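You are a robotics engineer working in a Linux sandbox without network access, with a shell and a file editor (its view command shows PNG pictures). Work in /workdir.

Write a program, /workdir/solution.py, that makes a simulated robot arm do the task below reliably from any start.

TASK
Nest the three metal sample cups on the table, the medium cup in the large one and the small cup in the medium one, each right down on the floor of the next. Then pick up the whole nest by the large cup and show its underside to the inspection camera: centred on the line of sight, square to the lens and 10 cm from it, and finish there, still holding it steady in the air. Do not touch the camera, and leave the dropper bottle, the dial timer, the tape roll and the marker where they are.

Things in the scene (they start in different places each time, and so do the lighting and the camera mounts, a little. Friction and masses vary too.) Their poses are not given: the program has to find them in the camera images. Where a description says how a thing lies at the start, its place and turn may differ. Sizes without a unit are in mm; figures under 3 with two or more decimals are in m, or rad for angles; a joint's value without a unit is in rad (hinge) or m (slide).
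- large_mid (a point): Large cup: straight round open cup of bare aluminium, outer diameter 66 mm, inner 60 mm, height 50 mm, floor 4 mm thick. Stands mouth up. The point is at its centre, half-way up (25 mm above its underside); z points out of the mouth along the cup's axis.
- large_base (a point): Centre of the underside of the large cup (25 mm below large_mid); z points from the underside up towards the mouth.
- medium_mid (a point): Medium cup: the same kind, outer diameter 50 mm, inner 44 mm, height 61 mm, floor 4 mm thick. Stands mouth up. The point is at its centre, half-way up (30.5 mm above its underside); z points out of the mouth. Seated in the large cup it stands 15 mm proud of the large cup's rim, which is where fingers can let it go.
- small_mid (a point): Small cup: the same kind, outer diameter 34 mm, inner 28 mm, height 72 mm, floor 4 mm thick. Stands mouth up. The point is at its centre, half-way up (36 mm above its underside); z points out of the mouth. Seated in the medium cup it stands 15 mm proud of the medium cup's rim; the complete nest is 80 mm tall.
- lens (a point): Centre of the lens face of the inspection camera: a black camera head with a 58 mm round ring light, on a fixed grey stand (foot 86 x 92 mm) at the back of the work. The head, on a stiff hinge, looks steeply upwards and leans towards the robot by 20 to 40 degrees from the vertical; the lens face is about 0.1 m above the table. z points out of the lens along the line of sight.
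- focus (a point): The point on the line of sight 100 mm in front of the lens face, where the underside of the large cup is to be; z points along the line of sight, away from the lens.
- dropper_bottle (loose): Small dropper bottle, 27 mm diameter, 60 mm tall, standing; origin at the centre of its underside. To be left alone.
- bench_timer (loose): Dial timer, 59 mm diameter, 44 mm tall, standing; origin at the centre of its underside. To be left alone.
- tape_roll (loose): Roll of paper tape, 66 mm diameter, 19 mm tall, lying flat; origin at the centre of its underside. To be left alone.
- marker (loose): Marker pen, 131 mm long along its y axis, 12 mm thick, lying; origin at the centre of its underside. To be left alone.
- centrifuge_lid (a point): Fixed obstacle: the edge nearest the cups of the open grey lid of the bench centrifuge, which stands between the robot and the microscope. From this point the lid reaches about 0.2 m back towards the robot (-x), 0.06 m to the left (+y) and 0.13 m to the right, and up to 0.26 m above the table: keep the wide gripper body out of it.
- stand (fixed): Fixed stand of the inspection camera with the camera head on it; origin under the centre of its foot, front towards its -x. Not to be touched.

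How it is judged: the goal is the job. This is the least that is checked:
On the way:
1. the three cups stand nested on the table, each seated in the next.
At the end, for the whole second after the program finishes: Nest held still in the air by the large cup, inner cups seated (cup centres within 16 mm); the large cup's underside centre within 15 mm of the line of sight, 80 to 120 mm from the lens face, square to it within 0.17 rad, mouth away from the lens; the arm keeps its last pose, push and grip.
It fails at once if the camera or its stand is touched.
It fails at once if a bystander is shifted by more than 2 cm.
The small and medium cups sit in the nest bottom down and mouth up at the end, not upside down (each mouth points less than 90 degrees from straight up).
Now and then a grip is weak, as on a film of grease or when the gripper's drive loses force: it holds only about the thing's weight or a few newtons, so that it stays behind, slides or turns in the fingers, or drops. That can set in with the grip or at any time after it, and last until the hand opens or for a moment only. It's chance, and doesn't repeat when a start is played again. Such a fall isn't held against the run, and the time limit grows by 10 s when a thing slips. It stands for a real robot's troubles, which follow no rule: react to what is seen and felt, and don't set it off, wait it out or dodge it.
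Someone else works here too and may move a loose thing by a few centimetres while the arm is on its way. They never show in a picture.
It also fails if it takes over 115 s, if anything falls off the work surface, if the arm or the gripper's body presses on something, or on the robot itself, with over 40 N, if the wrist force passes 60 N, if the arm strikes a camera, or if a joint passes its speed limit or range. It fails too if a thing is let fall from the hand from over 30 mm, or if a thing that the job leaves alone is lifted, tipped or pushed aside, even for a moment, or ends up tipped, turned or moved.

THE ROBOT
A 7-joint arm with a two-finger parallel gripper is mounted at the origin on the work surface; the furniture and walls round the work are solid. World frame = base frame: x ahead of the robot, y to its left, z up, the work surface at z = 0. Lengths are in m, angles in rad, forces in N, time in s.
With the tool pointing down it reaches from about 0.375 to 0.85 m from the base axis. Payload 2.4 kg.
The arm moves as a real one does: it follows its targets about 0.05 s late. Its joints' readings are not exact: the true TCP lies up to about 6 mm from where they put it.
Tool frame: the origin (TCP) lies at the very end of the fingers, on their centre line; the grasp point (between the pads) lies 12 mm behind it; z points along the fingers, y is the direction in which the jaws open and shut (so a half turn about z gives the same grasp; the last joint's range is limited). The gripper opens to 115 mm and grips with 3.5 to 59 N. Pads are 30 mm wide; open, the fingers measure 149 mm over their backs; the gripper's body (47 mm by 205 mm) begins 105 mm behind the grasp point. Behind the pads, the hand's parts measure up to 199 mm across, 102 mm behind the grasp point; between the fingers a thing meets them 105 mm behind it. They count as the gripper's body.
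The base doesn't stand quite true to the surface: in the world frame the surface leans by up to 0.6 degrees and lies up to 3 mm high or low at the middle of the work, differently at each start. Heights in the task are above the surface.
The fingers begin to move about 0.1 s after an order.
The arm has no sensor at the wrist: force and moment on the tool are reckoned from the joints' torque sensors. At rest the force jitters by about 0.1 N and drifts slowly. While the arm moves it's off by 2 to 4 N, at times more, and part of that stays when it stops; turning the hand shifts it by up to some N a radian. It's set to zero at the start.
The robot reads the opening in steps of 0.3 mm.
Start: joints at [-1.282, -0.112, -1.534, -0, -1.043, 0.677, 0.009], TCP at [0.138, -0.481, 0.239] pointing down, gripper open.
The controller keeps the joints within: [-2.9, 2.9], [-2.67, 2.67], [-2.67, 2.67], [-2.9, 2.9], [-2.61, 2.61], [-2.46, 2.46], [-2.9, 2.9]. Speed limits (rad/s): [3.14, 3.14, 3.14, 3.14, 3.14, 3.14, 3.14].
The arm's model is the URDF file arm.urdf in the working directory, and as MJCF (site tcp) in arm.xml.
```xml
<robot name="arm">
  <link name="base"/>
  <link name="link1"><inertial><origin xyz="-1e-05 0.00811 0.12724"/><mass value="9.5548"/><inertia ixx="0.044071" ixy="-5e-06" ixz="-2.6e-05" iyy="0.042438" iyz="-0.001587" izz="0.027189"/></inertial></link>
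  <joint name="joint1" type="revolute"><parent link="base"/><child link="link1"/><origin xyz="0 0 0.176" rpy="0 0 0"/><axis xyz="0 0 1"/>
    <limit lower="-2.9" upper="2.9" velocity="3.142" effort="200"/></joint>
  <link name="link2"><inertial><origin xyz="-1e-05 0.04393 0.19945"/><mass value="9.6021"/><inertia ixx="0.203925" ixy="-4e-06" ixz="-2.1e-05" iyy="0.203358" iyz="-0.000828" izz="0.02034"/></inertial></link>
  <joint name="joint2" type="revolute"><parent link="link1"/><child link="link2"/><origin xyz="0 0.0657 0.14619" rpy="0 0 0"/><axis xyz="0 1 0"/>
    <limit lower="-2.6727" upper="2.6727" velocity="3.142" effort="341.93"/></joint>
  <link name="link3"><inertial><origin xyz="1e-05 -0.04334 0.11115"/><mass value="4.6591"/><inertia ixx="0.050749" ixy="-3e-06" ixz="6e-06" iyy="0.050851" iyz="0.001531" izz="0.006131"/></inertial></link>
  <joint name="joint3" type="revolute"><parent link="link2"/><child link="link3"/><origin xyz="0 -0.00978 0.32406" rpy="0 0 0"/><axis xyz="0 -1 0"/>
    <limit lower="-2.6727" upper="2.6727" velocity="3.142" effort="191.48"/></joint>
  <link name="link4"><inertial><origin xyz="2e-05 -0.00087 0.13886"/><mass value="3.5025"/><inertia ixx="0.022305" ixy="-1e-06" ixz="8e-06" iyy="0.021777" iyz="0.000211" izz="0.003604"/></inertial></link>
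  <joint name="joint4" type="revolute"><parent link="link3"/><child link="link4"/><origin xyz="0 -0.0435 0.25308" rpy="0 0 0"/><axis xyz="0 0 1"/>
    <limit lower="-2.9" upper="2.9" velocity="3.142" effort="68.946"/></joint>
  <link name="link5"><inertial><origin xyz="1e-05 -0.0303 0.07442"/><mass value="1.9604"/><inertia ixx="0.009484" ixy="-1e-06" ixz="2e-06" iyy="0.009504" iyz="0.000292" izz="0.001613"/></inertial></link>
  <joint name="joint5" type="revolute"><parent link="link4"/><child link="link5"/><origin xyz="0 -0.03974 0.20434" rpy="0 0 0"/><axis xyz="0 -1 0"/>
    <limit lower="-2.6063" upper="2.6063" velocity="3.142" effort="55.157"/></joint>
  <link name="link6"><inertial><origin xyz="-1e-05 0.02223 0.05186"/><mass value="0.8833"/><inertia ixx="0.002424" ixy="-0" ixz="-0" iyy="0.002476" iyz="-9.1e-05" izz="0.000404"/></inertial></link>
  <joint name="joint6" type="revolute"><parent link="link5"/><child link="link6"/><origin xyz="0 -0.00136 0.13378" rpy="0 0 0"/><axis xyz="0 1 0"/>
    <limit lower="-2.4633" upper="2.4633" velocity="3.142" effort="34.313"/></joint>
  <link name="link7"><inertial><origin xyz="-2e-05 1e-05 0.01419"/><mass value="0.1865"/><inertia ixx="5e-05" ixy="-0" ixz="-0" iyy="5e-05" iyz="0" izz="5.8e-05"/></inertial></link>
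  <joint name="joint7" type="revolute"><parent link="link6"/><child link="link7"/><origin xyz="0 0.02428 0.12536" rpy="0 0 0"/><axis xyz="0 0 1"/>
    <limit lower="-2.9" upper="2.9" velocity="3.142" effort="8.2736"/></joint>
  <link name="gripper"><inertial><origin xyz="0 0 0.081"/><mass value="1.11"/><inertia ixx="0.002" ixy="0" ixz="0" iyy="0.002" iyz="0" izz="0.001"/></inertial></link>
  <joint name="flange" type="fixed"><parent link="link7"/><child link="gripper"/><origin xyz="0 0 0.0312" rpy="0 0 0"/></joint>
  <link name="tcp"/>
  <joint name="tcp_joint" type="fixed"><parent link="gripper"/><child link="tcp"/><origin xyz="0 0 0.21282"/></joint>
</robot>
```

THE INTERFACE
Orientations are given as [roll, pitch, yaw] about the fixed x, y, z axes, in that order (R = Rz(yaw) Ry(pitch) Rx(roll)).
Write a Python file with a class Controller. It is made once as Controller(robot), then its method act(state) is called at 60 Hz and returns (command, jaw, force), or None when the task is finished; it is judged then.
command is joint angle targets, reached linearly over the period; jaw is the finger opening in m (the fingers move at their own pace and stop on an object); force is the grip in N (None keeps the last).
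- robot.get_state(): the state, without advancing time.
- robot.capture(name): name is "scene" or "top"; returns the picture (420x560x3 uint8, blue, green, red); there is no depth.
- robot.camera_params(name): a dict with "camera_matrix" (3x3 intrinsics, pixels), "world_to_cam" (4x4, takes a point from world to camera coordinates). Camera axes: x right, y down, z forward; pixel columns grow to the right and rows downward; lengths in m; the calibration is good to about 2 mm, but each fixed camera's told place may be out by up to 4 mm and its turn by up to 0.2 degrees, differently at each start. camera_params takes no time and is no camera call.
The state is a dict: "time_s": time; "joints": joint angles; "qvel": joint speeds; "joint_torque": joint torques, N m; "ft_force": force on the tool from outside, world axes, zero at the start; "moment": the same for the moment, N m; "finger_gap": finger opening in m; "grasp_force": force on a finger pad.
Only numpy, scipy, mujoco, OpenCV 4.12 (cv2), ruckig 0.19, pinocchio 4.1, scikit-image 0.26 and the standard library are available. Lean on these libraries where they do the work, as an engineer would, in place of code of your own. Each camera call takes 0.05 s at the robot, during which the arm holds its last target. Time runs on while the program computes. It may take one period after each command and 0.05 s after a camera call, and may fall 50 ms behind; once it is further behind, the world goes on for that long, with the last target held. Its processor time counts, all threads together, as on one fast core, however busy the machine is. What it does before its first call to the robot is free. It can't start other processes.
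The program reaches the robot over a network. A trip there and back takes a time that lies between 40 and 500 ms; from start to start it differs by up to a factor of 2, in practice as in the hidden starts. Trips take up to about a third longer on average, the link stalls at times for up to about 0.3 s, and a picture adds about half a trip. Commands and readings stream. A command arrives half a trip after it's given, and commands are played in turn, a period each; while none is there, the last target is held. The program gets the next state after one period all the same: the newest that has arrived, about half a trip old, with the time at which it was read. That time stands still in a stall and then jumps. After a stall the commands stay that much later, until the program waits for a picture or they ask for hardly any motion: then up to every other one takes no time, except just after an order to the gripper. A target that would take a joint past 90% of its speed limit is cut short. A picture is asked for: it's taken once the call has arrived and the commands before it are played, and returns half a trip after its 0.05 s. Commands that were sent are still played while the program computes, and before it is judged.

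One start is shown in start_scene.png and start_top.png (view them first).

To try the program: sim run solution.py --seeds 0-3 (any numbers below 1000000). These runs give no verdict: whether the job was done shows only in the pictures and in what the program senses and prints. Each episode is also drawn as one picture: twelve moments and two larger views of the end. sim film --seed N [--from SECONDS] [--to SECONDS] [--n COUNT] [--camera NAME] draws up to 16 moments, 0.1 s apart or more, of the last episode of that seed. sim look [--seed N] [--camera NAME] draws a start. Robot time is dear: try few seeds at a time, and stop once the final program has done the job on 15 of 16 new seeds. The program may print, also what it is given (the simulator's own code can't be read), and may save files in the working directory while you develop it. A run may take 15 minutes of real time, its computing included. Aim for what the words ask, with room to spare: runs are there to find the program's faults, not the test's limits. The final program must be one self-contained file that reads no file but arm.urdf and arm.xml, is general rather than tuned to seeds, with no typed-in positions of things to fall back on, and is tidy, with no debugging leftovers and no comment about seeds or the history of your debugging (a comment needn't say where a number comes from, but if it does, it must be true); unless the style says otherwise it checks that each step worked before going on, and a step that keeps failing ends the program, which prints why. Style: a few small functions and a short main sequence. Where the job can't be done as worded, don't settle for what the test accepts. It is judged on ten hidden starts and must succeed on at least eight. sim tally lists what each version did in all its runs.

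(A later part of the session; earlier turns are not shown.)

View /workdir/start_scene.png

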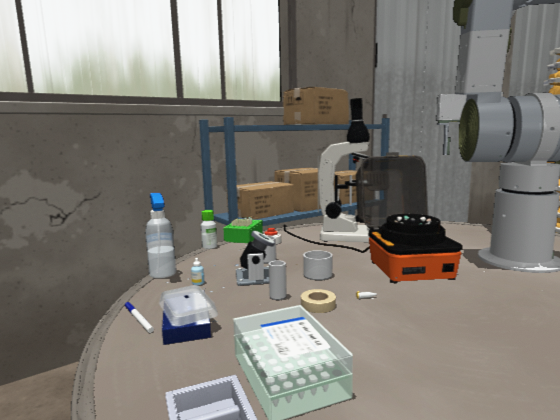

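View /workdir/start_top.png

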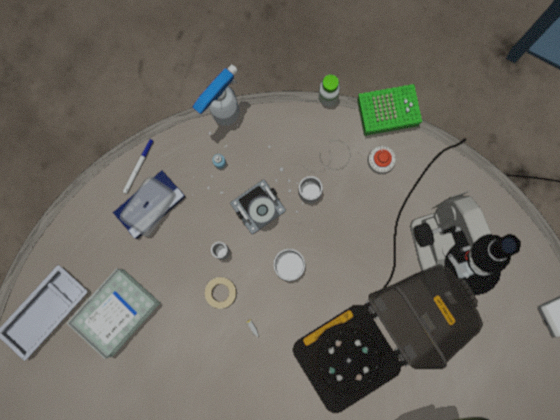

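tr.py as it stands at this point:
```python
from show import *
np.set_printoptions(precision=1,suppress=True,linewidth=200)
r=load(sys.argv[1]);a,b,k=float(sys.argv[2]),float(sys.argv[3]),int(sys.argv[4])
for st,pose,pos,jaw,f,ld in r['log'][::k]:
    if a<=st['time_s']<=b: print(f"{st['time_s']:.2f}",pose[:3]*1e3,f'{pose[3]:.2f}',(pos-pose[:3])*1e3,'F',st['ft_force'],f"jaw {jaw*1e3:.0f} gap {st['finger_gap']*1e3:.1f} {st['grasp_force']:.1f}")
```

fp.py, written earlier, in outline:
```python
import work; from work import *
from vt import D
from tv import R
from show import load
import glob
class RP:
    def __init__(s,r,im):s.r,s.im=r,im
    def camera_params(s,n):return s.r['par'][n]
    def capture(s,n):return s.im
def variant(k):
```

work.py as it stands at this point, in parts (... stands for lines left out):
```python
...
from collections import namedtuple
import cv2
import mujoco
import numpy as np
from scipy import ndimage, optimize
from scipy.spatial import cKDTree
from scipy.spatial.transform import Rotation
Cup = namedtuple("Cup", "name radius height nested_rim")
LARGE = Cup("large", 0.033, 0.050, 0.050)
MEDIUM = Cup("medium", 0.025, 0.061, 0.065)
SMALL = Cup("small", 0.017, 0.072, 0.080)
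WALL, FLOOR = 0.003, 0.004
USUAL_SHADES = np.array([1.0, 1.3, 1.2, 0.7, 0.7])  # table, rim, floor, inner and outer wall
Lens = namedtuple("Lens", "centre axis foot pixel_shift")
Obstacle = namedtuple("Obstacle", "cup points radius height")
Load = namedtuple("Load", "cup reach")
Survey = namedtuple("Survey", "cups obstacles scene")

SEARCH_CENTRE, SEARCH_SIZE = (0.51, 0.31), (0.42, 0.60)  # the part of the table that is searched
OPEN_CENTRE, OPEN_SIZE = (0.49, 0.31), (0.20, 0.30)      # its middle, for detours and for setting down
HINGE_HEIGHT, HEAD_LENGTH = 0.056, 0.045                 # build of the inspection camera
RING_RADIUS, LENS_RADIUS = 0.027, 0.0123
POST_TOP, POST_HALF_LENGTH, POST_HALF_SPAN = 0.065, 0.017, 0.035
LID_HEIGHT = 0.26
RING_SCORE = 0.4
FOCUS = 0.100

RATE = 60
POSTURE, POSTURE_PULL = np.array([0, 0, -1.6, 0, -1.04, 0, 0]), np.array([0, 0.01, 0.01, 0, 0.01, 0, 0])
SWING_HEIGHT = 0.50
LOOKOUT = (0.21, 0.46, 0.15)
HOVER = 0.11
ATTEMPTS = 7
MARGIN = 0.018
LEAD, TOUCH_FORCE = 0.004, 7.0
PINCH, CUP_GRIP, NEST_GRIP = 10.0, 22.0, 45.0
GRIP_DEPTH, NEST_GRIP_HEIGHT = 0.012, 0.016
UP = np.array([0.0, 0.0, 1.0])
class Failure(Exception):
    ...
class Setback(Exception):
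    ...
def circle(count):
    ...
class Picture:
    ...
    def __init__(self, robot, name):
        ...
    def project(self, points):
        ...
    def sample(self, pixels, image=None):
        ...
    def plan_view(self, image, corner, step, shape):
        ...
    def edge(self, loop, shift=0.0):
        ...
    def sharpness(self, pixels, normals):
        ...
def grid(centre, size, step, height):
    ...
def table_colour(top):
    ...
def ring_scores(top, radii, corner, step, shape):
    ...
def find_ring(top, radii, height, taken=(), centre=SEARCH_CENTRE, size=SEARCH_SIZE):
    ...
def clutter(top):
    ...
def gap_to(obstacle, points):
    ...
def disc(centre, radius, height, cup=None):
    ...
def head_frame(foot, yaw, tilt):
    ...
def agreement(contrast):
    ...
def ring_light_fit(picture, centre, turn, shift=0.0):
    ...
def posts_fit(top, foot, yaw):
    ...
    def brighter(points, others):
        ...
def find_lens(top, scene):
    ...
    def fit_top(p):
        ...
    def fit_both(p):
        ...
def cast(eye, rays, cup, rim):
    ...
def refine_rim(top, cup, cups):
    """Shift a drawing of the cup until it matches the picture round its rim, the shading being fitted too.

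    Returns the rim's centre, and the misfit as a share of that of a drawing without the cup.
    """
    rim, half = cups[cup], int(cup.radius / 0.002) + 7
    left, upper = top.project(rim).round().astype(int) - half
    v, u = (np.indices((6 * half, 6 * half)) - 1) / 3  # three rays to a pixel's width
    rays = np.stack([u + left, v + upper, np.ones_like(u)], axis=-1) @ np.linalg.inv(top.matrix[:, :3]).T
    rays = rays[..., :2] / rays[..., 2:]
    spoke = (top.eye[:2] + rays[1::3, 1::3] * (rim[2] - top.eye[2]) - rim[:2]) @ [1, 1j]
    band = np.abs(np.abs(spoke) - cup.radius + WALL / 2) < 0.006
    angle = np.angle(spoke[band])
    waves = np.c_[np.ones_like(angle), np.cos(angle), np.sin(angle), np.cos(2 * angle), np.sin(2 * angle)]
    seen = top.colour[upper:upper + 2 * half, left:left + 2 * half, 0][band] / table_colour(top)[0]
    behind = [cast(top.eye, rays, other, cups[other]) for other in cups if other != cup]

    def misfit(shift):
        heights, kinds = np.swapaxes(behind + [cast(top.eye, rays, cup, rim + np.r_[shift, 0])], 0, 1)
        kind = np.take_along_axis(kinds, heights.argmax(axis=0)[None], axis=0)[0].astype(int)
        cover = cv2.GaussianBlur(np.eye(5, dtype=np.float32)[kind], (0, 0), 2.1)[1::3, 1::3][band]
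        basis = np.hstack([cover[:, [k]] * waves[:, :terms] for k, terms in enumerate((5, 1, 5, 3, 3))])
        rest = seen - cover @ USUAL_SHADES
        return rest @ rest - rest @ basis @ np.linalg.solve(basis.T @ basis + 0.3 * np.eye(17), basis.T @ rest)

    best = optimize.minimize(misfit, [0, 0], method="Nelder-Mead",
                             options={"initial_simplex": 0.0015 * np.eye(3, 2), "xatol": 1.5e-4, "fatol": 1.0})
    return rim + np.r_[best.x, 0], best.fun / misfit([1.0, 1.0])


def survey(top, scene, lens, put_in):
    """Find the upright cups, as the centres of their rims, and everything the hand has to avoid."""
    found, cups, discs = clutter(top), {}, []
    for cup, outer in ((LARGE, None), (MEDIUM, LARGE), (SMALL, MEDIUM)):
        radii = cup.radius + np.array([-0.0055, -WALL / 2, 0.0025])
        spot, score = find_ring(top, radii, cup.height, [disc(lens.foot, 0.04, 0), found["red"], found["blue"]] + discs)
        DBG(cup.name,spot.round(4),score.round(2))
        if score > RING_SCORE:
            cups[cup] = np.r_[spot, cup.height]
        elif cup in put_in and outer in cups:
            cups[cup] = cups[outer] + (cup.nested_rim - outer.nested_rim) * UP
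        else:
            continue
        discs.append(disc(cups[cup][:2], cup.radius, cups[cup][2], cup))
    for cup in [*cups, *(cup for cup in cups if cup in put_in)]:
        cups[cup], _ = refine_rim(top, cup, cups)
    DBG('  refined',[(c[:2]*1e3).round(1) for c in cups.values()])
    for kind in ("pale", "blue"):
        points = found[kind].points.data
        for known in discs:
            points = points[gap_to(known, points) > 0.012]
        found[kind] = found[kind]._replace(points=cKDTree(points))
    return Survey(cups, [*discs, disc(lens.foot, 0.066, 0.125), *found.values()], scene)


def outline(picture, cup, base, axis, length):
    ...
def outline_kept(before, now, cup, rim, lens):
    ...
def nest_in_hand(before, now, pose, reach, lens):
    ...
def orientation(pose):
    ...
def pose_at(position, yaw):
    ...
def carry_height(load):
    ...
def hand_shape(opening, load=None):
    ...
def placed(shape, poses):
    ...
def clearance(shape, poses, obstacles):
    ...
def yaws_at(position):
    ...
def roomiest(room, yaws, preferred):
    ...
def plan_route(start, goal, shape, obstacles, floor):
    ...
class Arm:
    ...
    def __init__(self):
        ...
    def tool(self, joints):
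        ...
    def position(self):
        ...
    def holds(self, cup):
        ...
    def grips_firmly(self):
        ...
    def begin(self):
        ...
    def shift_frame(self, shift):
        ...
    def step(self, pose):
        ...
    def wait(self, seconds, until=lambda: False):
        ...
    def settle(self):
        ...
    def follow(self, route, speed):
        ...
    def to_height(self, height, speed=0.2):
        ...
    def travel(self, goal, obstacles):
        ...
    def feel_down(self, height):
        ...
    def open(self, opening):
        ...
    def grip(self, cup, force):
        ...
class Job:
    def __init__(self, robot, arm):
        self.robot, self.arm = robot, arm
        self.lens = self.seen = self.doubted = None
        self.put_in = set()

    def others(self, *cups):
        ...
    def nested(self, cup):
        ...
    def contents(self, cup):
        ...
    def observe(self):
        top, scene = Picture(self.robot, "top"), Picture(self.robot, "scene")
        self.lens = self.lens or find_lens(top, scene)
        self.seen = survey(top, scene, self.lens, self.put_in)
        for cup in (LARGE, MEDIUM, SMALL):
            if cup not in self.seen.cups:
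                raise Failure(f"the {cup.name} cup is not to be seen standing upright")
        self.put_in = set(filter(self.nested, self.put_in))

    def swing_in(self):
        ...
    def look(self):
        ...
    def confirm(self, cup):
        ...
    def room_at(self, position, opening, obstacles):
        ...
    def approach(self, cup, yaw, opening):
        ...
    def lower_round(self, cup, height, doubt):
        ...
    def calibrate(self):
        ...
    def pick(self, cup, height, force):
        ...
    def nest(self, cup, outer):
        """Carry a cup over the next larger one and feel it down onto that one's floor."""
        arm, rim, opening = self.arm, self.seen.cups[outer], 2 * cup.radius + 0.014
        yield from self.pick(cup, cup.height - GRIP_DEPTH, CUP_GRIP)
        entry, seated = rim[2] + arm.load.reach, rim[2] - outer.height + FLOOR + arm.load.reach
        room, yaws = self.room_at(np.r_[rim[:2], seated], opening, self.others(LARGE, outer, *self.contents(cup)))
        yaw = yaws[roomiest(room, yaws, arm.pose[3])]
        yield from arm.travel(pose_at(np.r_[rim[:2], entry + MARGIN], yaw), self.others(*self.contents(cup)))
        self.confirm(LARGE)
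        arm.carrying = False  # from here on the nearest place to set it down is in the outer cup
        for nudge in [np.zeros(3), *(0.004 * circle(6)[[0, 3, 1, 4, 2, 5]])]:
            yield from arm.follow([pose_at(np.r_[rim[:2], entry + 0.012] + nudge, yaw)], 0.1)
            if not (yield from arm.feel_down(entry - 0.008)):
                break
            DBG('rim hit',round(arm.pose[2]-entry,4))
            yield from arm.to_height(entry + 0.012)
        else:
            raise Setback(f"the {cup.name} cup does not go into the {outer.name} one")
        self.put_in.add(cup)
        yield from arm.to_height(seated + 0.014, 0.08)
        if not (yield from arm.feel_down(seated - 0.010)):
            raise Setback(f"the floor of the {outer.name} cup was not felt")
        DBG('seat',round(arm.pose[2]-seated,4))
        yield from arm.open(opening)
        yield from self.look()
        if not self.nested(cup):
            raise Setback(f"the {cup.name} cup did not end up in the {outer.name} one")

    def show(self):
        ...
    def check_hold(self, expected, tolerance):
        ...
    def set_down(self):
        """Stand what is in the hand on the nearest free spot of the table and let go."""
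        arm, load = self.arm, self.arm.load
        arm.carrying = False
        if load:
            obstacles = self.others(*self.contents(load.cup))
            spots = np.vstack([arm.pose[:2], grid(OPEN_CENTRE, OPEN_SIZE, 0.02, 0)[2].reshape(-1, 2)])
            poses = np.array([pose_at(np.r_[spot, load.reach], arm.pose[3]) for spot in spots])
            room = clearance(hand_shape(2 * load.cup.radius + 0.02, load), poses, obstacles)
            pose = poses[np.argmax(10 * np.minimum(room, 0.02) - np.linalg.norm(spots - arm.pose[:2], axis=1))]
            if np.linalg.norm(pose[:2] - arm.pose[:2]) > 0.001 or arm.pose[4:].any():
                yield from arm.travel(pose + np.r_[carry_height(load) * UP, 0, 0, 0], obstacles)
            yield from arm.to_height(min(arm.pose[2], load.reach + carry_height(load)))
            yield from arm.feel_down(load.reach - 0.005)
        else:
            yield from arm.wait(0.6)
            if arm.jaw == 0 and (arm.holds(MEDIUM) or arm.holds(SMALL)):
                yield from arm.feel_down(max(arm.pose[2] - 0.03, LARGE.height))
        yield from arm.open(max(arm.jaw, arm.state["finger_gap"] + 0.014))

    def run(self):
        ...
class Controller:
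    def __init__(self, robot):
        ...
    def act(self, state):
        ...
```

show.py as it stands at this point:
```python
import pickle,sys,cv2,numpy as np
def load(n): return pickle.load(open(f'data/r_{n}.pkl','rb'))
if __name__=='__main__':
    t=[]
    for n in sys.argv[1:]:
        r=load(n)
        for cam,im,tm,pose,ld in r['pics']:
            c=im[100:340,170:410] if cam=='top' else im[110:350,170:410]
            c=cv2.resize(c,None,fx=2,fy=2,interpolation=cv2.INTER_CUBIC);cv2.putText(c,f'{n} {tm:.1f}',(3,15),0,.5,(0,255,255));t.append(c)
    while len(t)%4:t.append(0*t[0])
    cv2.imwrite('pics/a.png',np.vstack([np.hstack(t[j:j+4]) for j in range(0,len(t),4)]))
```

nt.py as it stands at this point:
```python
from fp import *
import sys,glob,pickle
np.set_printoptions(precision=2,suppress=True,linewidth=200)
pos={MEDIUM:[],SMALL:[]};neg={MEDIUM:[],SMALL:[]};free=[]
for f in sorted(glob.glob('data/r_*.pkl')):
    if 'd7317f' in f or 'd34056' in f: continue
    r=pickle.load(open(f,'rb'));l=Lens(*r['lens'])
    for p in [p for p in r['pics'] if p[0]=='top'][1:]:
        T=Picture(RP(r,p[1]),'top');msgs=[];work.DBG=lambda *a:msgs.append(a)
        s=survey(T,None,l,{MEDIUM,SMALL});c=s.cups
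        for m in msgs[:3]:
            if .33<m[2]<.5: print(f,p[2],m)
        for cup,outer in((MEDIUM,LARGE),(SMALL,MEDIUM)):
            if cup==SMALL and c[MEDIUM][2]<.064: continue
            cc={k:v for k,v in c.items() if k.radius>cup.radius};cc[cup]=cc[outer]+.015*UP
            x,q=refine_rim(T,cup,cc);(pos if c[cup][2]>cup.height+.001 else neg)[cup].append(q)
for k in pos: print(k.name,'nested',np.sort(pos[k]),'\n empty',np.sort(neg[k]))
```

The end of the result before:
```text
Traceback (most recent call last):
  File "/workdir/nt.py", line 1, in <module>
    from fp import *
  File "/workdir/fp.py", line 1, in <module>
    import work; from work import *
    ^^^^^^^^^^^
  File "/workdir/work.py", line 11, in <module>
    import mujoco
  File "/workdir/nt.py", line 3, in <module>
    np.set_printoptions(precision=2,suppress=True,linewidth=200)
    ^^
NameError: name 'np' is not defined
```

```bash
cd /workdir; mv nt.py nesttest.py; rm -f __pycache__/nt.*; python3 nesttest.py
```

```text
data/r_e47c0d.pkl 51.9167 ('small', array([0.6, 0.3]), np.float32(0.34))
data/r_e487ad.pkl 21.8333 ('medium', array([0.37, 0.29]), np.float32(0.49))
data/r_e487ad.pkl 31.3583 ('medium', array([0.37, 0.29]), np.float32(0.48))
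data/r_e76e69.pkl 34.2667 ('medium', array([0.47, 0.49]), np.float32(0.39))
medium nested [0.06 0.06 0.09 0.11 0.12 0.13 0.13 0.14 0.15 0.17 0.17 0.2  0.22 0.24 0.24 0.27 0.28 0.31 0.32 0.32 0.32 0.32 0.33 0.35 0.36 0.36 0.38 0.39 0.4  0.41 0.42 0.43 0.56 0.64 0.76 0.89] 
 empty [0.69 0.92 1.   1.   1.   1.   1.   1.   1.   1.02 1.1  1.24 1.39 1.5  1.55 1.76 1.79 1.83 1.86 2.01 2.04 2.18 2.59 2.72 2.95]
small nested [0.07 0.08 0.08 0.1  0.1  0.11 0.12 0.13 0.15 0.15 0.18 0.18 0.23 0.24 0.29 0.55 0.56] 
 empty [0.69 0.92 0.95 0.97 0.98 0.99 1.   1.   1.   1.   1.   1.   2.1  2.83 3.12 3.21 3.43 4.72 6.73]
```

```bash
cd /workdir; python3 - <<'E'
s=open('/workdir/work.py').read()
def rep(a,b):
    global s
    assert s.count(a)==1,a
    s=s.replace(a,b)
a=s.index('        if score > RING_SCORE:'); b=s.index("    DBG('  refined'")
s=s[:a]+'''        if score < CLEAR_RING and outer in cups:
            rim, misfit = refine_rim(top, cup, {**cups, cup: cups[outer] + (cup.nested_rim - outer.nested_rim) * UP})
            DBG('  refined misfit',round(misfit,2))
            if cup in seated or misfit < 0.8:
                cups[cup] = rim
        if score > FAINT_RING and cup not in cups:
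            cups[cup], _ = refine_rim(top, cup, {cup: np.r_[spot, cup.height]})
        if cup in cups:
            discs.append(disc(cups[cup][:2], cup.radius, cups[cup][2], cup))
    if MEDIUM in cups and cups[MEDIUM][2] > MEDIUM.height:
        for cup in cups:
            cups[cup], _ = refine_rim(top, cup, cups)
'''+s[b:]
rep('lens, put_in):\n    """Find the upright cups, as the centres of their rims, and everything the hand has to avoid."""','''lens, seated):
    """Find the upright cups, as the centres of their rims, and everything the hand has to avoid.

    A cup that stands nowhere on its own is in the next one if it was felt to be `seated` there or is seen there.
    """''')
rep('RING_SCORE = 0.4','FAINT_RING, CLEAR_RING = 0.40, 0.47')
rep('''        self.put_in.add(cup)
''','')
rep('''        DBG('seat\'''','''        self.put_in.add(cup)
        DBG('seat\'''')
rep('''        else:
            yield from arm.wait(0.6)
            if arm.jaw == 0 and (arm.holds(MEDIUM) or arm.holds(SMALL)):
''','''        elif arm.jaw == 0:
            self.put_in.clear()
            yield from arm.wait(0.6)
            if arm.holds(MEDIUM) or arm.holds(SMALL):  # the fingers slid off one cup and caught the next
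''')
s=s.replace('self.put_in','self.seated')
open('/workdir/work.py','w').write(s)
E
cat > inject.txt <<'E'

_C2=Controller
class Controller(_C2):
    """fault injection for testing recovery"""
    fired={}
    def act(s,st):
        a=s.arm;t=st['time_s'];F=s.__dict__.setdefault('F',{})
        name=a.load.cup.name if a.load else None
        if name and name not in F: F[name]=t
        if MODE==0:
            if 'small' in F and 'kick' not in F and name=='small' and t-F['small']>1.2: F['kick']=1; a.offset[1]+=0; s.job.seen.cups[MEDIUM][1]+=.0075
        out=super().act(st)
        if out is None: return None
        q,jaw,f=out
        if MODE==0:
            if 'medium' in F and 1.7<t-F['medium']<2.0: jaw=.056       # drop on the way
        if 'large' in F and name=='large' and a.force>40 and 'nest' not in F: F['nest']=t
        if MODE==0 and 'nest' in F and 3.0<t-F['nest']<5: f=12.        # drive weakens on the way up
        if MODE==1:
            if 'small' in F and .05<t-F['small']<.6 : jaw=.038        # stays behind
            if 'nest' in F and 0<t-F['nest']<1.3: jaw=.069 if st['finger_gap']>.06 and a.position()[2]<.045 else 0
        return q,jaw,f
E
for m in 0 1; do (cat work.py harness.txt inject.txt; echo "MODE=$m") > devi.py; sim run devi.py --seeds $m | grep -v -e 'refined \[' -e room -e '\] \(large\|medium\|small\) \['; done
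```

```text
seed 0: ran (113.11 s, 2.02 s of it while the program computed)
  peaks (forces smoothed over 0.04 s; joint_speed as a share of its limit): {'wrist_N': 17.59, 'joint_speed': 0.6}
  printed:
    [0.0] lens [0.626  0.2951] [ 0.5 34.9] [ 3.3 -0.4] 6.38 284
    [6.2] kept large 0.99
    [22.9] offset [-7.8 -0.4 -1.5]
    [25.8] kept medium 1.0
    Setback at 32 s: the grip on the medium cup has gone weak.
    Setback at 32 s: the medium cup slipped out of the fingers.
    [38.7] kept medium 0.98
    [44.0] kept large 0.98
    [48.4] seat -0.0011
    [51.6]   refined misfit 0.13
    [54.0] kept small 0.94
    [60.6] kept large 0.99
    [62.9] rim hit -0.0024
    [65.4] rim hit -0.0023
    [67.9] rim hit -0.0022
    [70.3] rim hit -0.0023
    [75.3] seat -0.002
    [78.4]   refined misfit 0.23
    [78.4]   refined misfit 0.15
    [82.0] kept large 0.99
    Setback at 91 s: the grip on the large cup has gone weak.
    [98.8]   refined misfit 0.68
    [98.8]   refined misfit 0.94
    [101.3] kept large 0.99
    [110.3] hold -0.006 0.0 45.0
    [111.5] hold -0.006 0.0 45.0
    Done: the nest is held at the camera's focus.
    LOG efbfb6
seed 0 drawn, picture: /workdir/pics/film_38_0.png
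1 run
seed 1: ran (86.76 s, 2.2 s of it while the program computed)
  peaks (forces smoothed over 0.04 s; joint_speed as a share of its limit): {'wrist_N': 20.12, 'joint_speed': 0.61}
  printed:
    [0.0] lens [0.5977 0.2684] [34.7 26.2] [-0.7  1.3] 5.25 198
    [6.2] kept large 1.0
    [21.6] offset [-2.8 -8.  -3. ]
    [23.9] kept medium 0.99
    [31.5] kept large 1.0
    [35.2] seat 0.0001
    [37.9]   refined misfit 0.13
    [40.0] kept small 0.99
    Setback at 43 s: the grip on the small cup has gone weak.
    Setback at 44 s: the small cup slipped out of the fingers.
    [46.9]   refined misfit 0.13
    [49.0] kept small 0.99
    [54.4] kept large 1.0
    [58.7] seat -0.0025
    [61.3]   refined misfit 0.47
    [61.3]   refined misfit 0.12
    [63.8] kept large 1.0
    Setback at 69 s: the grip on the large cup has gone weak.
    Setback at 70 s: the large cup slipped out of the fingers.
    [73.2]   refined misfit 0.49
    [73.2]   refined misfit 0.12
    [75.7] kept large 1.0
    [84.3] hold -0.004 0.0 45.0
    [85.2] hold -0.004 0.0 45.0
    Done: the nest is held at the camera's focus.
    LOG f16a31
seed 1 drawn, picture: /workdir/pics/film_39_1.png
1 run
```

View /workdir/pics/film_38_0.png

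```bash
cd /workdir; python3 tr.py efbfb6 30.5 34 6; echo; python3 tr.py efbfb6 90 97.5 12; echo;  python3 tr.py f16a31 68 72 8; python3 - <<'E'
from show import *
r=load('efbfb6');t=[cv2.resize(p[1][110:300,190:420],None,fx=2,fy=2,interpolation=2) for p in r['pics'] if p[0]=='top']
cv2.imwrite('pics/a.png',np.vstack([np.hstack(t[:3]),np.hstack(t[3:6])]))
E
```

View /workdir/pics/a.png

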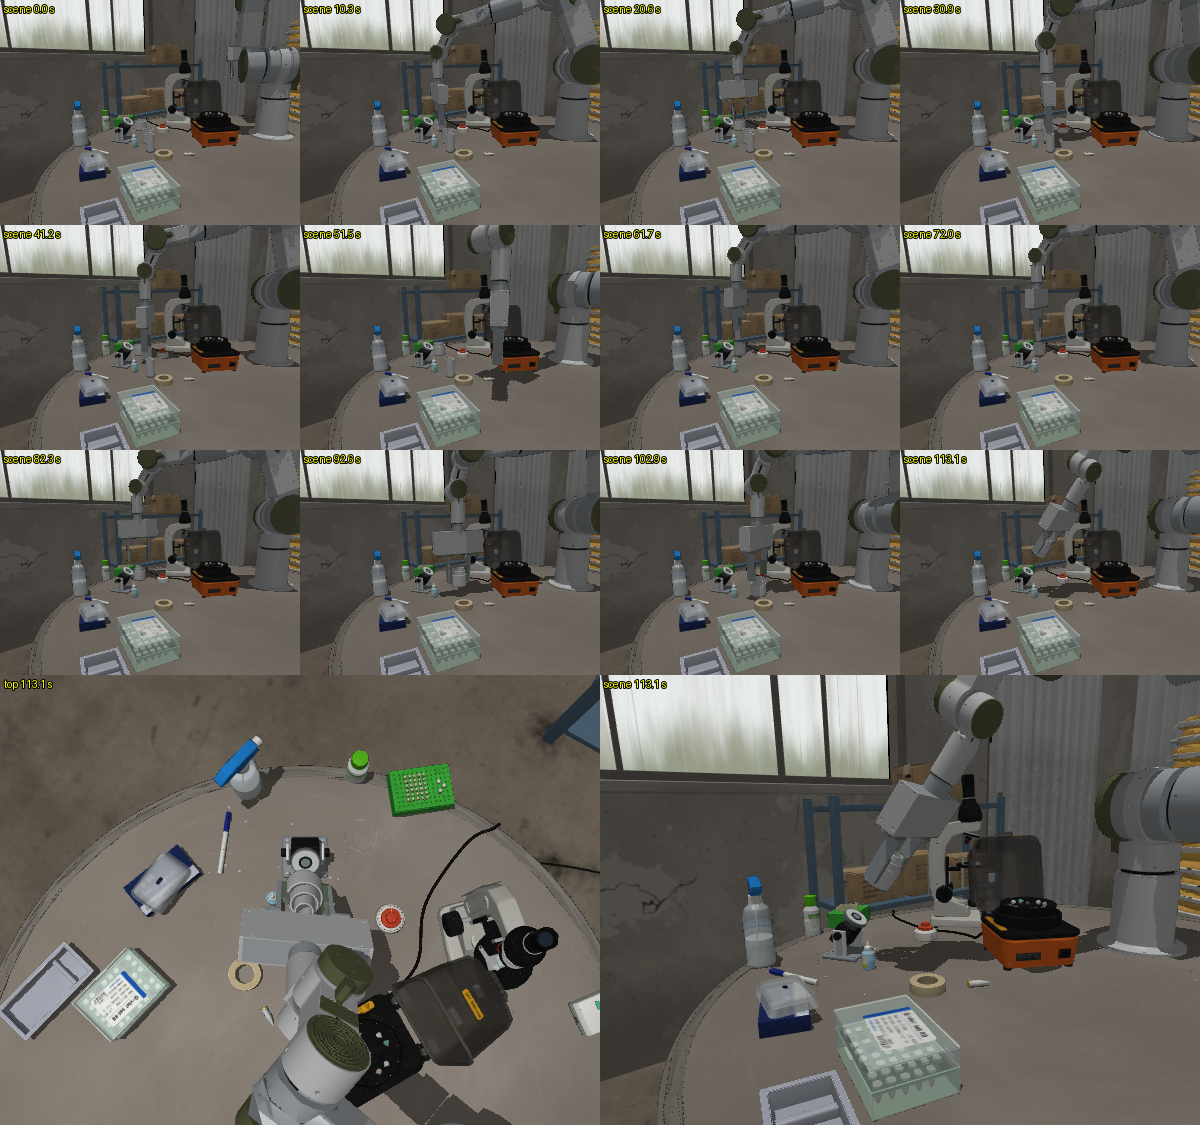

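```text
30.52 [502.2 293.6  60. ] 0.53 [ -0.5  -0.2 -11.5] F [-7.  -5.2  2.4] jaw 0 gap 48.5 22.0
30.62 [502.2 293.6  66.1] 0.53 [ -0.6  -0.3 -17.6] F [-6.6 -5.2  0.8] jaw 0 gap 48.5 22.0
30.72 [502.2 293.6  70. ] 0.53 [ -1.5  -0.8 -21.1] F [-7.9 -5.3 -0.8] jaw 0 gap 48.5 22.0
30.82 [502.2 293.6  71. ] 0.53 [ -1.7  -1.  -17.9] F [-7.6 -5.7 -1.6] jaw 0 gap 48.5 22.0
30.92 [502.2 293.6  71. ] 0.53 [-0.6 -0.2 -9.3] F [-9.1 -6.6 -2.1] jaw 0 gap 48.5 22.0
31.02 [502.2 293.6  71. ] 0.53 [ 0.9  0.5 -2. ] F [-7.  -6.6 -1.8] jaw 0 gap 48.5 22.0
31.12 [502.2 293.4  71. ] 0.53 [0.8 0.7 0.5] F [-8.  -6.1 -2. ] jaw 0 gap 48.5 22.0
31.22 [502.6 290.9  71. ] 0.52 [-0.5  2.7  0. ] F [-7.1 -6.1 -2.8] jaw 0 gap 48.5 22.0
31.32 [503.8 284.3  71. ] 0.51 [-1.5  9.5  0.4] F [-6.4 -5.9 -2.6] jaw 0 gap 48.5 22.0
31.42 [506.3 274.   71. ] 0.49 [-4.6 19.3  0.2] F [-6.9 -5.6 -3. ] jaw 0 gap 48.5 22.0
31.52 [510.7 260.9  71. ] 0.46 [-8.6 32.7  1.2] F [-7.8 -5.2 -1.7] jaw 0 gap 48.5 22.0
31.62 [517.6 245.7  71. ] 0.43 [-15.1  44.4   1.9] F [-8.8 -4.9 -0.2] jaw 0 gap 48.5 22.0
31.72 [526.9 229.3  71. ] 0.40 [-22.8  50.4   1.1] F [-9.4 -3.9 -0.8] jaw 0 gap 48.5 22.0
31.82 [538.5 212.3  71. ] 0.36 [-29.1  54.9   0.9] F [-8.2 -3.5 -0.9] jaw 0 gap 48.5 22.0
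31.92 [551.3 196.1  73.4] 0.33 [-36.1  55.5  -1.6] F [-8.8 -2.7 -1.4] jaw 0 gap 48.5 22.0
32.02 [561.7 184.4  87.7] 0.31 [-38.4  50.2 -16.1] F [-7.1 -3.  -0.2] jaw 0 gap 48.5 22.0
32.12 [570.4 175.2 106. ] 0.29 [-37.9  41.8 -34.4] F [-9.  -4.9 -2. ] jaw 0 gap 48.5 22.0
32.22 [581.6 164.2 116.3] 0.27 [-36.9  35.3 -44.6] F [-8.8 -3.4 -2. ] jaw 0 gap 48.5 22.0
32.32 [581.1 164.5 116.6] 0.27 [-26.8  19.5 -38.7] F [-10.2  -5.   -4.1] jaw 0 gap 54.0 0.0
32.42 [580.7 164.7 116.7] 0.27 [-13.2  12.  -17.9] F [-7.9 -4.2 -0.7] jaw 0 gap 55.6 0.0
32.52 [580.7 164.7 116.7] 0.27 [-2.5  3.4  0. ] F [-9.8 -4.4  0.2] jaw 0 gap 55.9 0.0
32.62 [580.7 164.7 116.7] 0.27 [ 5.8 -5.3  3.2] F [-4.8 -8.8  1.5] jaw 0 gap 49.3 0.0
32.72 [580.7 164.7 116.7] 0.27 [-1.  -2.2  0.4] F [-9.1 -1.6  0.3] jaw 0 gap 37.5 0.0
32.82 [580.7 164.7 116.7] 0.27 [ 2.3 -3.   1.5] F [-8.9 -5.1  0.4] jaw 0 gap 25.2 0.0
32.92 [580.7 164.7 116.7] 0.27 [ 0.4 -2.2  0.2] F [-9.4 -5.   0.2] jaw 0 gap 12.9 0.0
33.02 [580.7 164.7 116.7] 0.27 [ 0.5 -1.8 -0.3] F [-8.5 -4.3  0.7] jaw 23 gap 2.2 0.0
33.11 [580.7 164.7 116.7] 0.27 [ 0.  -1.  -0.8] F [-8.2 -4.3  1. ] jaw 23 gap 0.5 0.0
33.22 [580.7 164.7 116.7] 0.27 [-0.3 -0.6 -1.3] F [-7.2 -4.7  0.6] jaw 23 gap 0.5 0.0
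33.32 [580.7 164.7 116.7] 0.27 [-0.5 -0.4 -1.7] F [-6.7 -4.7  0.8] jaw 23 gap 0.5 0.0
33.41 [580.7 164.7 116.7] 0.27 [-0.7 -0.3 -1.7] F [-6.4 -4.5  0.2] jaw 23 gap 6.3 0.0
33.52 [580.7 164.7 116.7] 0.27 [-0.2 -0.1 -0.8] F [-8.  -3.9 -1.1] jaw 23 gap 18.6 0.0
33.62 [580.7 164.7 116.7] 0.27 [-0.  -0.  -0.3] F [-7.9 -4.3 -1.7] jaw 23 gap 22.2 0.0
33.72 [580.7 164.7 116.7] 0.27 [-0.1 -0.  -0.2] F [-7.6 -4.2 -1.8] jaw 23 gap 22.7 0.0
33.82 [580.7 164.7 116.7] 0.27 [-0.  -0.  -0.1] F [-7.8 -4.1 -1.6] jaw 23 gap 22.7 0.0
33.92 [580.7 164.7 116.7] 0.27 [-0.  0. -0.] F [-8.2 -4.6 -1.1] jaw 23 gap 22.7 0.0

90.02 [564.8 212.  159.4] -0.80 [ 23.5 -43.7 -17.1] F [-1.9 -0.5 -3.5] jaw 0 gap 64.9 45.0
90.22 [550.1 249.  159.3] -0.80 [ 23.3 -50.6   7.5] F [-1.7 -0.9 -0.2] jaw 0 gap 64.9 45.0
90.42 [541.  273.9 175.2] -0.80 [ 12.7 -37.3 -12.1] F [-3.4 -1.9 -5.8] jaw 0 gap 64.9 45.0
90.62 [535.9 288.1 188. ] -0.80 [  4.5 -20.1 -19.9] F [-4.   0.  -5.6] jaw 0 gap 64.9 45.0
90.82 [533.8 294.2 188. ] -0.81 [  3.  -11.8   0.8] F [-3.9 -0.7 -3.1] jaw 0 gap 64.9 45.0
91.02 [533.8 294.3 188. ] -0.81 [0.1 0.6 4.3] F [-3.5 -0.  -3.4] jaw 0 gap 65.5 11.6
91.22 [530.6 294.5 186.8] -0.81 [ 2.6 -1.5  1.1] F [-4.2 -0.1 -3. ] jaw 0 gap 65.5 12.0
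91.41 [519.6 295.2 170.9] -0.81 [13.7 -2.  17.4] F [-2.3 -0.8 -2.8] jaw 0 gap 65.5 12.0
91.62 [502.9 296.4 145.8] -0.81 [22.3  3.  34.9] F [-3.6  0.  -1. ] jaw 0 gap 65.5 12.0
91.82 [483.8 297.7 117.2] -0.81 [26.2  1.7 39.7] F [-2.  -0.9  0.2] jaw 0 gap 65.5 12.0
92.02 [465.9 298.9  90.3] -0.81 [26.   1.  37.9] F [-1.3  1.2 -1.9] jaw 0 gap 65.5 12.0
92.22 [452.7 299.8  70.3] -0.81 [19.3 -0.9 28.2] F [-2.8  1.2 -1. ] jaw 0 gap 65.5 12.0
92.42 [450.  300.   60.3] -0.81 [ 7.3 -0.4 14.2] F [-2.5 -0.4 -0.9] jaw 0 gap 65.5 12.0
92.62 [450. 300.  60.] -0.81 [ 0.6 -0.   0.6] F [-5.  -1.2 -1.8] jaw 0 gap 65.5 12.0
92.82 [450. 300.  60.] -0.81 [ 0.4  0.6 -0.6] F [-2.8  0.6 -2.8] jaw 0 gap 65.5 12.0
93.02 [450.  300.   56.5] -0.81 [0.7 0.5 3.6] F [-3.6 -0.2 -2.1] jaw 0 gap 64.9 45.0
93.22 [450.  300.   55.5] -0.81 [0.7 0.4 4. ] F [-3.4  0.1 -3. ] jaw 0 gap 64.9 45.0
93.42 [450.  300.   52.1] -0.81 [-0.3 -0.3  4. ] F [-5.4  1.4 -2.8] jaw 0 gap 64.9 45.0
93.62 [450.  300.   49.3] -0.81 [0.4 0.3 4. ] F [-5.2 -0.2 -2.8] jaw 0 gap 64.9 45.0
93.82 [450.  300.   48.3] -0.81 [0.9 0.7 4. ] F [-3.6  1.1 -1.7] jaw 0 gap 64.9 45.0
94.02 [450.  300.   45.1] -0.81 [-0.2 -0.1  4. ] F [-3.1 -0.4 -1.4] jaw 0 gap 64.9 45.0
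94.22 [450.  300.   42.4] -0.81 [0.1 0.2 3.8] F [-2.6 -0.  -1.1] jaw 0 gap 64.9 45.0
94.42 [450.  300.   40.2] -0.81 [0.5 0.4 4.6] F [-3.3 -0.7 -1.8] jaw 0 gap 64.9 45.0
94.62 [450.  300.   35.5] -0.81 [-2.3 -1.5  3.3] F [-4.   1.  -3.6] jaw 0 gap 64.9 45.0
94.82 [450.  300.   34.4] -0.81 [0.4 0.3 4. ] F [-3.9  0.8 -2.4] jaw 0 gap 64.9 45.0
95.02 [450.  300.   29.8] -0.81 [-1.  -0.6  4.3] F [-3.6 -0.6 -1.5] jaw 0 gap 64.9 45.0
95.22 [450.  300.   27.4] -0.81 [0.3 0.3 3.4] F [-3.5 -0.2 -2. ] jaw 0 gap 64.9 45.0
95.42 [450.  300.   24.7] -0.81 [0.2 0.2 4.9] F [-3.9  0.2 -2.4] jaw 0 gap 64.9 45.0
95.62 [450.  300.   20.3] -0.81 [-0.7 -0.4  3.4] F [-3.   0.3 -2.4] jaw 0 gap 64.9 45.0
95.82 [450.  300.   19.3] -0.81 [0.7 0.6 4. ] F [-3.7 -0.1 -2.9] jaw 0 gap 64.9 45.0
96.02 [450.  300.   14.3] -0.81 [-0.9 -0.5  4.3] F [-4.7  0.4 -1. ] jaw 0 gap 64.9 45.0
96.22 [450.  300.   17.2] -0.81 [0.8 0.6 0.1] F [-5.1 -1.7 10. ] jaw 79 gap 64.9 45.0
96.42 [450.  300.   17.2] -0.81 [ 0.8  0.6 -0. ] F [-6.3 -2.  16.2] jaw 79 gap 64.9 45.0
96.62 [450.  300.   17.2] -0.81 [-0.8 -0.4 -2.6] F [-5.2  0.1 -1.2] jaw 79 gap 73.7 0.0
96.82 [450.  300.   25.1] -0.81 [ -1.1  -0.7 -10.2] F [-3.7  1.  -1.1] jaw 79 gap 78.9 0.0
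97.02 [450.  300.   58.6] -0.81 [ -2.3  -1.5 -43.3] F [-3.1 -0.  -1.6] jaw 79 gap 78.9 0.0
97.22 [450.  300.   95.6] -0.81 [ -0.5  -0.3 -51.9] F [-3.8 -0.1 -2.8] jaw 79 gap 78.9 0.0
97.42 [450.  300.  109.9] -0.81 [  1.1   0.9 -23.4] F [-2.6  1.4 -0. ] jaw 79 gap 78.9 0.0

68.09 [510.8 209.3  16. ] 0.56 [-1.3 -0.5  1. ] F [-0.6  8.5  0.7] jaw 92 gap 92.1 0.0
68.22 [510.8 209.3  16. ] 0.56 [-0.7 -0.3 -1.1] F [1.1 8.  0.3] jaw 0 gap 92.1 0.0
68.36 [510.8 209.3  16. ] 0.56 [-0.   0.  -1.1] F [-0.3  8.2  0.1] jaw 0 gap 92.1 0.0
68.49 [510.8 209.3  16. ] 0.56 [ 0.1  0.  -0.8] F [ 0.6  7.5 -0.2] jaw 0 gap 83.3 0.0
68.62 [510.8 209.3  16. ] 0.56 [-1.4 -0.5 -1.2] F [ 1.   7.3 -0.1] jaw 0 gap 67.4 0.8
68.76 [510.8 209.3  16. ] 0.56 [-1.2 -0.5 -1.1] F [ 0.5  7.3 -2.3] jaw 0 gap 66.3 45.0
68.90 [510.8 209.3  16. ] 0.56 [-0.4 -0.2 -0.5] F [-0.9  6.8 -2.4] jaw 0 gap 66.3 45.0
69.03 [510.8 209.3  17.7] 0.56 [-0.2 -0.1 -1.9] F [-0.6  6.7 -2. ] jaw 0 gap 66.3 45.0
69.17 [510.8 209.3  24.4] 0.56 [-0.2 -0.  -8.5] F [-0.6  6.  -1.2] jaw 0 gap 66.3 45.0
69.29 [510.8 209.3  26.3] 0.56 [-0.  0. -9.] F [0.1 6.5 0.1] jaw 0 gap 68.8 0.0
69.43 [510.8 209.3  33.5] 0.56 [-0.3 -0.1 -9.6] F [-1.5  7.4 -0.2] jaw 0 gap 69.0 0.0
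69.57 [510.8 209.3  48.7] 0.56 [ -0.1  -0.1 -22.6] F [ 0.9  6.8 -1.9] jaw 0 gap 69.0 0.0
69.69 [510.8 209.3  70.5] 0.56 [ -1.6  -0.6 -36.2] F [ 0.6  7.1 -2.2] jaw 0 gap 69.0 0.0
69.83 [510.8 209.3  97. ] 0.56 [  0.    0.1 -43.6] F [-0.2  7.5 -2.4] jaw 0 gap 69.0 0.0
69.96 [510.8 209.3 126.5] 0.56 [  0.1   0.1 -49.3] F [ 1.   8.7 -0.8] jaw 0 gap 69.0 0.0
70.10 [508.1 208.1 154. ] 0.56 [  2.8   1.3 -47.2] F [ 0.1  8.3 -2.4] jaw 0 gap 66.3 0.0
70.22 [502.2 205.4 156. ] 0.56 [  8.8   3.9 -20.8] F [ 1.   8.3 -0.6] jaw 0 gap 52.6 0.0
70.36 [502.2 205.4 156. ] 0.56 [7.9 3.3 5.3] F [2.4 7.9 0.3] jaw 0 gap 36.2 0.0
70.50 [502.2 205.4 156. ] 0.56 [1.6 0.7 4.7] F [2.1 6.7 1.6] jaw 0 gap 18.6 0.0
70.62 [502.2 205.4 156. ] 0.56 [-0.1  0.6  2.8] F [-0.4  8.4 -0.6] jaw 0 gap 3.6 0.0
70.76 [502.2 205.4 156. ] 0.56 [-0.4  0.6  1.1] F [ 0.2  7.7 -0.2] jaw 15 gap 0.5 0.0
70.90 [502.2 205.4 156. ] 0.56 [-0.3  0.5  0.1] F [ 0.9  8.5 -1. ] jaw 15 gap 0.5 0.0
71.03 [502.2 205.4 156. ] 0.56 [-0.5  0.1 -0.8] F [ 2.1  8.1 -0.2] jaw 15 gap 0.5 0.0
71.17 [502.2 205.4 156. ] 0.56 [-0.6  0.  -1.6] F [ 1.2  7.  -0.1] jaw 15 gap 11.2 0.0
71.30 [502.2 205.4 156. ] 0.56 [-0.7  0.  -1.5] F [ 0.3  6.5 -0.8] jaw 15 gap 14.2 0.0
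71.43 [502.2 205.4 156. ] 0.56 [-0.2  0.3 -0.5] F [ 0.8  7.1 -1. ] jaw 15 gap 14.5 0.0
71.57 [502.2 205.4 156. ] 0.56 [-0.2  0.3 -0.2] F [ 0.9  7.4 -2. ] jaw 15 gap 14.5 0.0
71.69 [499.5 207.8 156. ] 0.56 [ 2.5 -2.  -0. ] F [ 1.5  7.2 -1.5] jaw 15 gap 14.5 0.0
71.83 [488.1 217.6 147.6] 0.56 [ 13.9 -11.9   8.4] F [ 1.4  7.6 -1.5] jaw 15 gap 14.5 0.0
71.97 [472.1 231.6 120.4] 0.56 [ 26.3 -25.   35. ] F [ 3.8  6.  -0.9] jaw 15 gap 14.5 0.0
```

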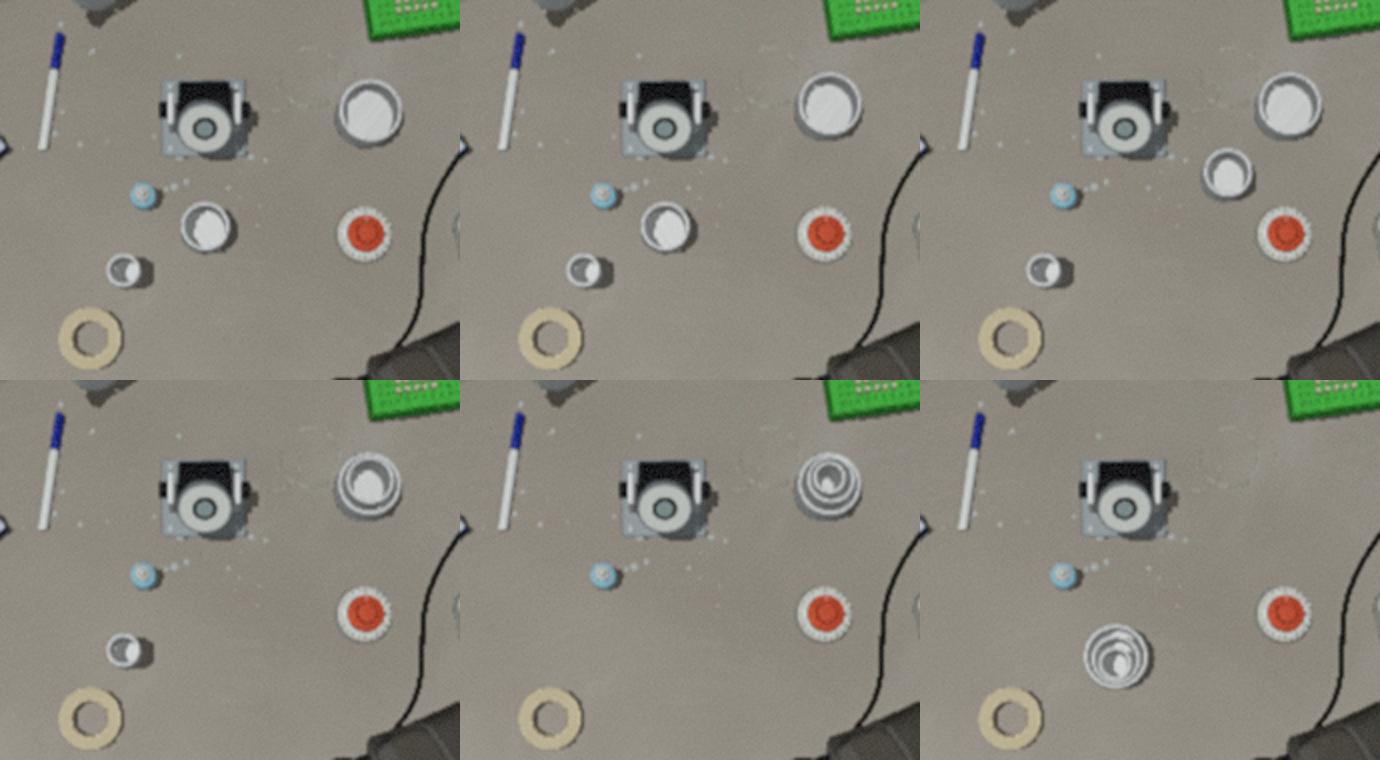

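```bash
cd /workdir; python3 - <<'E'
s=open('/workdir/work.py').read()
def rep(a,b):
    global s
    assert s.count(a)==1,a
    s=s.replace(a,b)
rep('''    best = optimize.minimize(misfit, [0, 0], method="Nelder-Mead",
                             options={"initial_simplex": 0.0015 * np.eye(3, 2), "xatol": 1.5e-4, "fatol": 1.0})''','''    start = min([np.zeros(2), *(0.0035 * circle(6)[:, :2])], key=misfit)
    best = optimize.minimize(misfit, start, method="Nelder-Mead",
                             options={"initial_simplex": start + 0.001 * np.eye(3, 2), "xatol": 1.5e-4, "fatol": 1.0})''')
rep('''            pose = poses[np.argmax(10 * np.minimum(room, 0.02) - np.linalg.norm(spots - arm.pose[:2], axis=1))]
            if np.linalg.norm(pose[:2] - arm.pose[:2]) > 0.001 or arm.pose[4:].any():
''','''            pose = poses[np.argmax(10 * np.minimum(room, 0.012) - np.linalg.norm(spots - arm.pose[:2], axis=1))]
            if np.linalg.norm(self.seen.cups[load.cup][:2] - arm.pose[:2]) > 0.001:
''')
open('/workdir/work.py','w').write(s)
E
sed -i 's/cc={k:v for k,v in c.items() if k.radius>cup.radius}/cc={k:v for k,v in c.items() if k.radius>cup.radius}/; s/if .33<m\[2\]<.5/if len(m)>2 and .33<m[2]<.5/' nesttest.py; python3 nesttest.py
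cat > marg.py <<'E'
from fp import *
import glob,pickle,sys
np.set_printoptions(precision=2,suppress=True,linewidth=200)
for f in sorted(glob.glob('data/r_[ef]*.pkl')) if len(sys.argv)<2 else [f'data/r_{n}.pkl' for n in sys.argv[1:]]:
    r=pickle.load(open(f,'rb'));l=Lens(*r['lens']);tops=[Picture(RP(r,p[1]),'top') for p in r['pics'] if p[0]=='top'];T=tops[0]
    s=survey(T,None,l,());fo=clutter(T)
    b,g,rd=cv2.split(cv2.GaussianBlur(T.colour,(0,0),.8)/table_colour(T));op=lambda x:cv2.erode(x,np.ones((3,3)))
    def at(img,xy,z,rad): u=T.project(np.r_[xy,z]).astype(int);return img[u[1]-rad:u[1]+rad+1,u[0]-rad:u[0]+rad+1].max()
    red=fo['red'].points.data;red=red[red[:,0]>.42];bl=fo['blue'].points.data;bl=bl[(bl[:,0]<.74)&(bl[:,1]<.42)&(bl[:,1]>.13)]
    cold=op(np.maximum(b,g)/rd*(np.maximum(b,g)>.6))
    poses=np.array([np.r_[x[2],x[1][3:]] for x in r['log']]);keep=np.array([x[0]['time_s']>4.5 for x in r['log']])
    cl={}
    for name,o in(('stand',disc(l.foot,.062,.12)),('lid',fo['dark']),('red',fo['red']),('blue',fo['blue']),('pale',s.obstacles[-1])):
        m=1
        for x,p in list(zip(r['log'],poses))[270::6]:
            gap=x[0]['finger_gap'];c=min((LARGE,MEDIUM,SMALL),key=lambda c:abs(2*c.radius-gap))
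            m=min(m,clearance(hand_shape(gap,Load(c,.016 if c==LARGE else c.height-.012) if x[5] else None),p[None],[o])[0])
        cl[name]=round(m*1e3)
    d=np.abs(cv2.GaussianBlur(tops[-1].colour-T.colour,(0,0),1));ch=lambda P:cv2.GaussianBlur(np.log(P.colour[...,0]+10)-np.log(P.colour[...,2]+10),(0,0),1)
    dc=np.abs(ch(tops[-1])-ch(T))
    print(f[7:13],'timer %.1f dropper %.2f (%d) cups %.2f'%(at(op(rd/g),red.mean(0),.03,6),at(cold,np.median(bl,0),.04,6),len(bl),max(at(cold,x[:2],x[2],10) for x in s.cups.values())),cl,'chg %.2f %.2f'%(at(dc,red.mean(0),.03,10),at(dc,np.median(bl,0),.04,6)))
E
python3 marg.py
```

```text
data/r_e487ad.pkl 21.8333 ('medium', array([0.37, 0.29]), np.float32(0.49))
data/r_e487ad.pkl 31.3583 ('medium', array([0.37, 0.29]), np.float32(0.48))
data/r_e76e69.pkl 34.2667 ('medium', array([0.47, 0.49]), np.float32(0.39))
medium nested [0.06 0.07 0.09 0.1  0.12 0.12 0.12 0.13 0.13 0.13 0.14 0.14 0.16 0.16 0.2  0.21 0.22 0.24 0.24 0.28 0.31 0.31 0.32 0.32 0.32 0.32 0.33 0.34 0.36 0.37 0.37 0.4  0.4  0.4  0.42 0.43 0.49 0.5  0.55
 0.65 0.67 0.81 0.84] 
 empty [0.71 0.81 0.93 0.99 1.   1.   1.   1.   1.   1.   1.   1.   1.   1.   1.   1.   1.   1.   1.   1.   1.   1.02 1.18 1.33 1.47 1.52 1.67 3.23]
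small nested [0.07 0.07 0.08 0.1  0.1  0.11 0.11 0.12 0.13 0.13 0.15 0.16 0.17 0.18 0.19 0.23 0.24 0.29 0.47 0.58 0.67] 
 empty [0.7  0.92 0.99 1.   1.   1.   1.   1.   1.   1.   1.   1.   1.   1.02 1.03 1.49 2.01 2.06 2.18 3.47 3.55 4.05]
e31c76 timer 2.3 dropper 1.50 (15) cups 1.17 {'stand': 23, 'lid': 40, 'red': 21, 'blue': 15, 'pale': 12} chg 0.07 0.01
e32e82 timer 2.4 dropper 1.68 (28) cups 1.13 {'stand': 16, 'lid': 13, 'red': 18, 'blue': 14, 'pale': 35} chg 0.05 0.03
e36f91 timer 2.5 dropper 2.27 (51) cups 1.18 {'stand': 9, 'lid': 21, 'red': 40, 'blue': 23, 'pale': 12} chg 0.05 0.13
e47c0d timer 2.4 dropper 1.71 (33) cups 1.15 {'stand': 25, 'lid': 20, 'red': 31, 'blue': 40, 'pale': 30} chg 0.07 0.02
e487ad timer 2.2 dropper 1.58 (30) cups 1.23 {'stand': -1, 'lid': 27, 'red': 40, 'blue': 5, 'pale': 21} chg 0.08 0.01
e4d4d2 timer 2.4 dropper 1.08 (11) cups 1.17 {'stand': 7, 'lid': 33, 'red': 40, 'blue': 12, 'pale': 16} chg 0.06 0.23
e76e69 timer 2.3 dropper 1.59 (35) cups 1.20 {'stand': 25, 'lid': 40, 'red': 40, 'blue': 40, 'pale': 37} chg 0.07 0.01
e77cf8 timer 2.4 dropper 1.08 (11) cups 1.17 {'stand': 17, 'lid': 40, 'red': 40, 'blue': 16, 'pale': 21} chg 0.09 0.22
e7c169 timer 2.1 dropper 1.50 (6) cups 1.16 {'stand': 25, 'lid': 39, 'red': 40, 'blue': 25, 'pale': 40} chg 0.04 0.01
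e7d544 timer 2.0 dropper 1.48 (16) cups 1.12 {'stand': 27, 'lid': 28, 'red': 38, 'blue': 27, 'pale': 12} chg 0.04 0.01
e8b427 timer 2.4 dropper 1.57 (24) cups 1.15 {'stand': 31, 'lid': 32, 'red': 40, 'blue': 15, 'pale': 31} chg 0.08 0.01
e8c172 timer 2.1 dropper 1.49 (13) cups 1.21 {'stand': 27, 'lid': 19, 'red': 40, 'blue': 40, 'pale': 30} chg 0.05 0.01
e91742 timer 2.4 dropper 1.53 (23) cups 1.18 {'stand': 15, 'lid': 40, 'red': 40, 'blue': 40, 'pale': 26} chg 0.07 0.02
e91872 timer 2.4 dropper 1.50 (20) cups 1.18 {'stand': 23, 'lid': 17, 'red': 40, 'blue': 40, 'pale': 28} chg 0.07 0.02
efbfb6 timer 2.4 dropper 1.52 (19) cups 1.14 {'stand': 15, 'lid': 18, 'red': 26, 'blue': 20, 'pale': 29} chg 0.06 0.02
f16a31 timer 2.4 dropper 1.63 (27) cups 1.17 {'stand': -3, 'lid': 31, 'red': 40, 'blue': 40, 'pale': 20} chg 0.07 0.01
```

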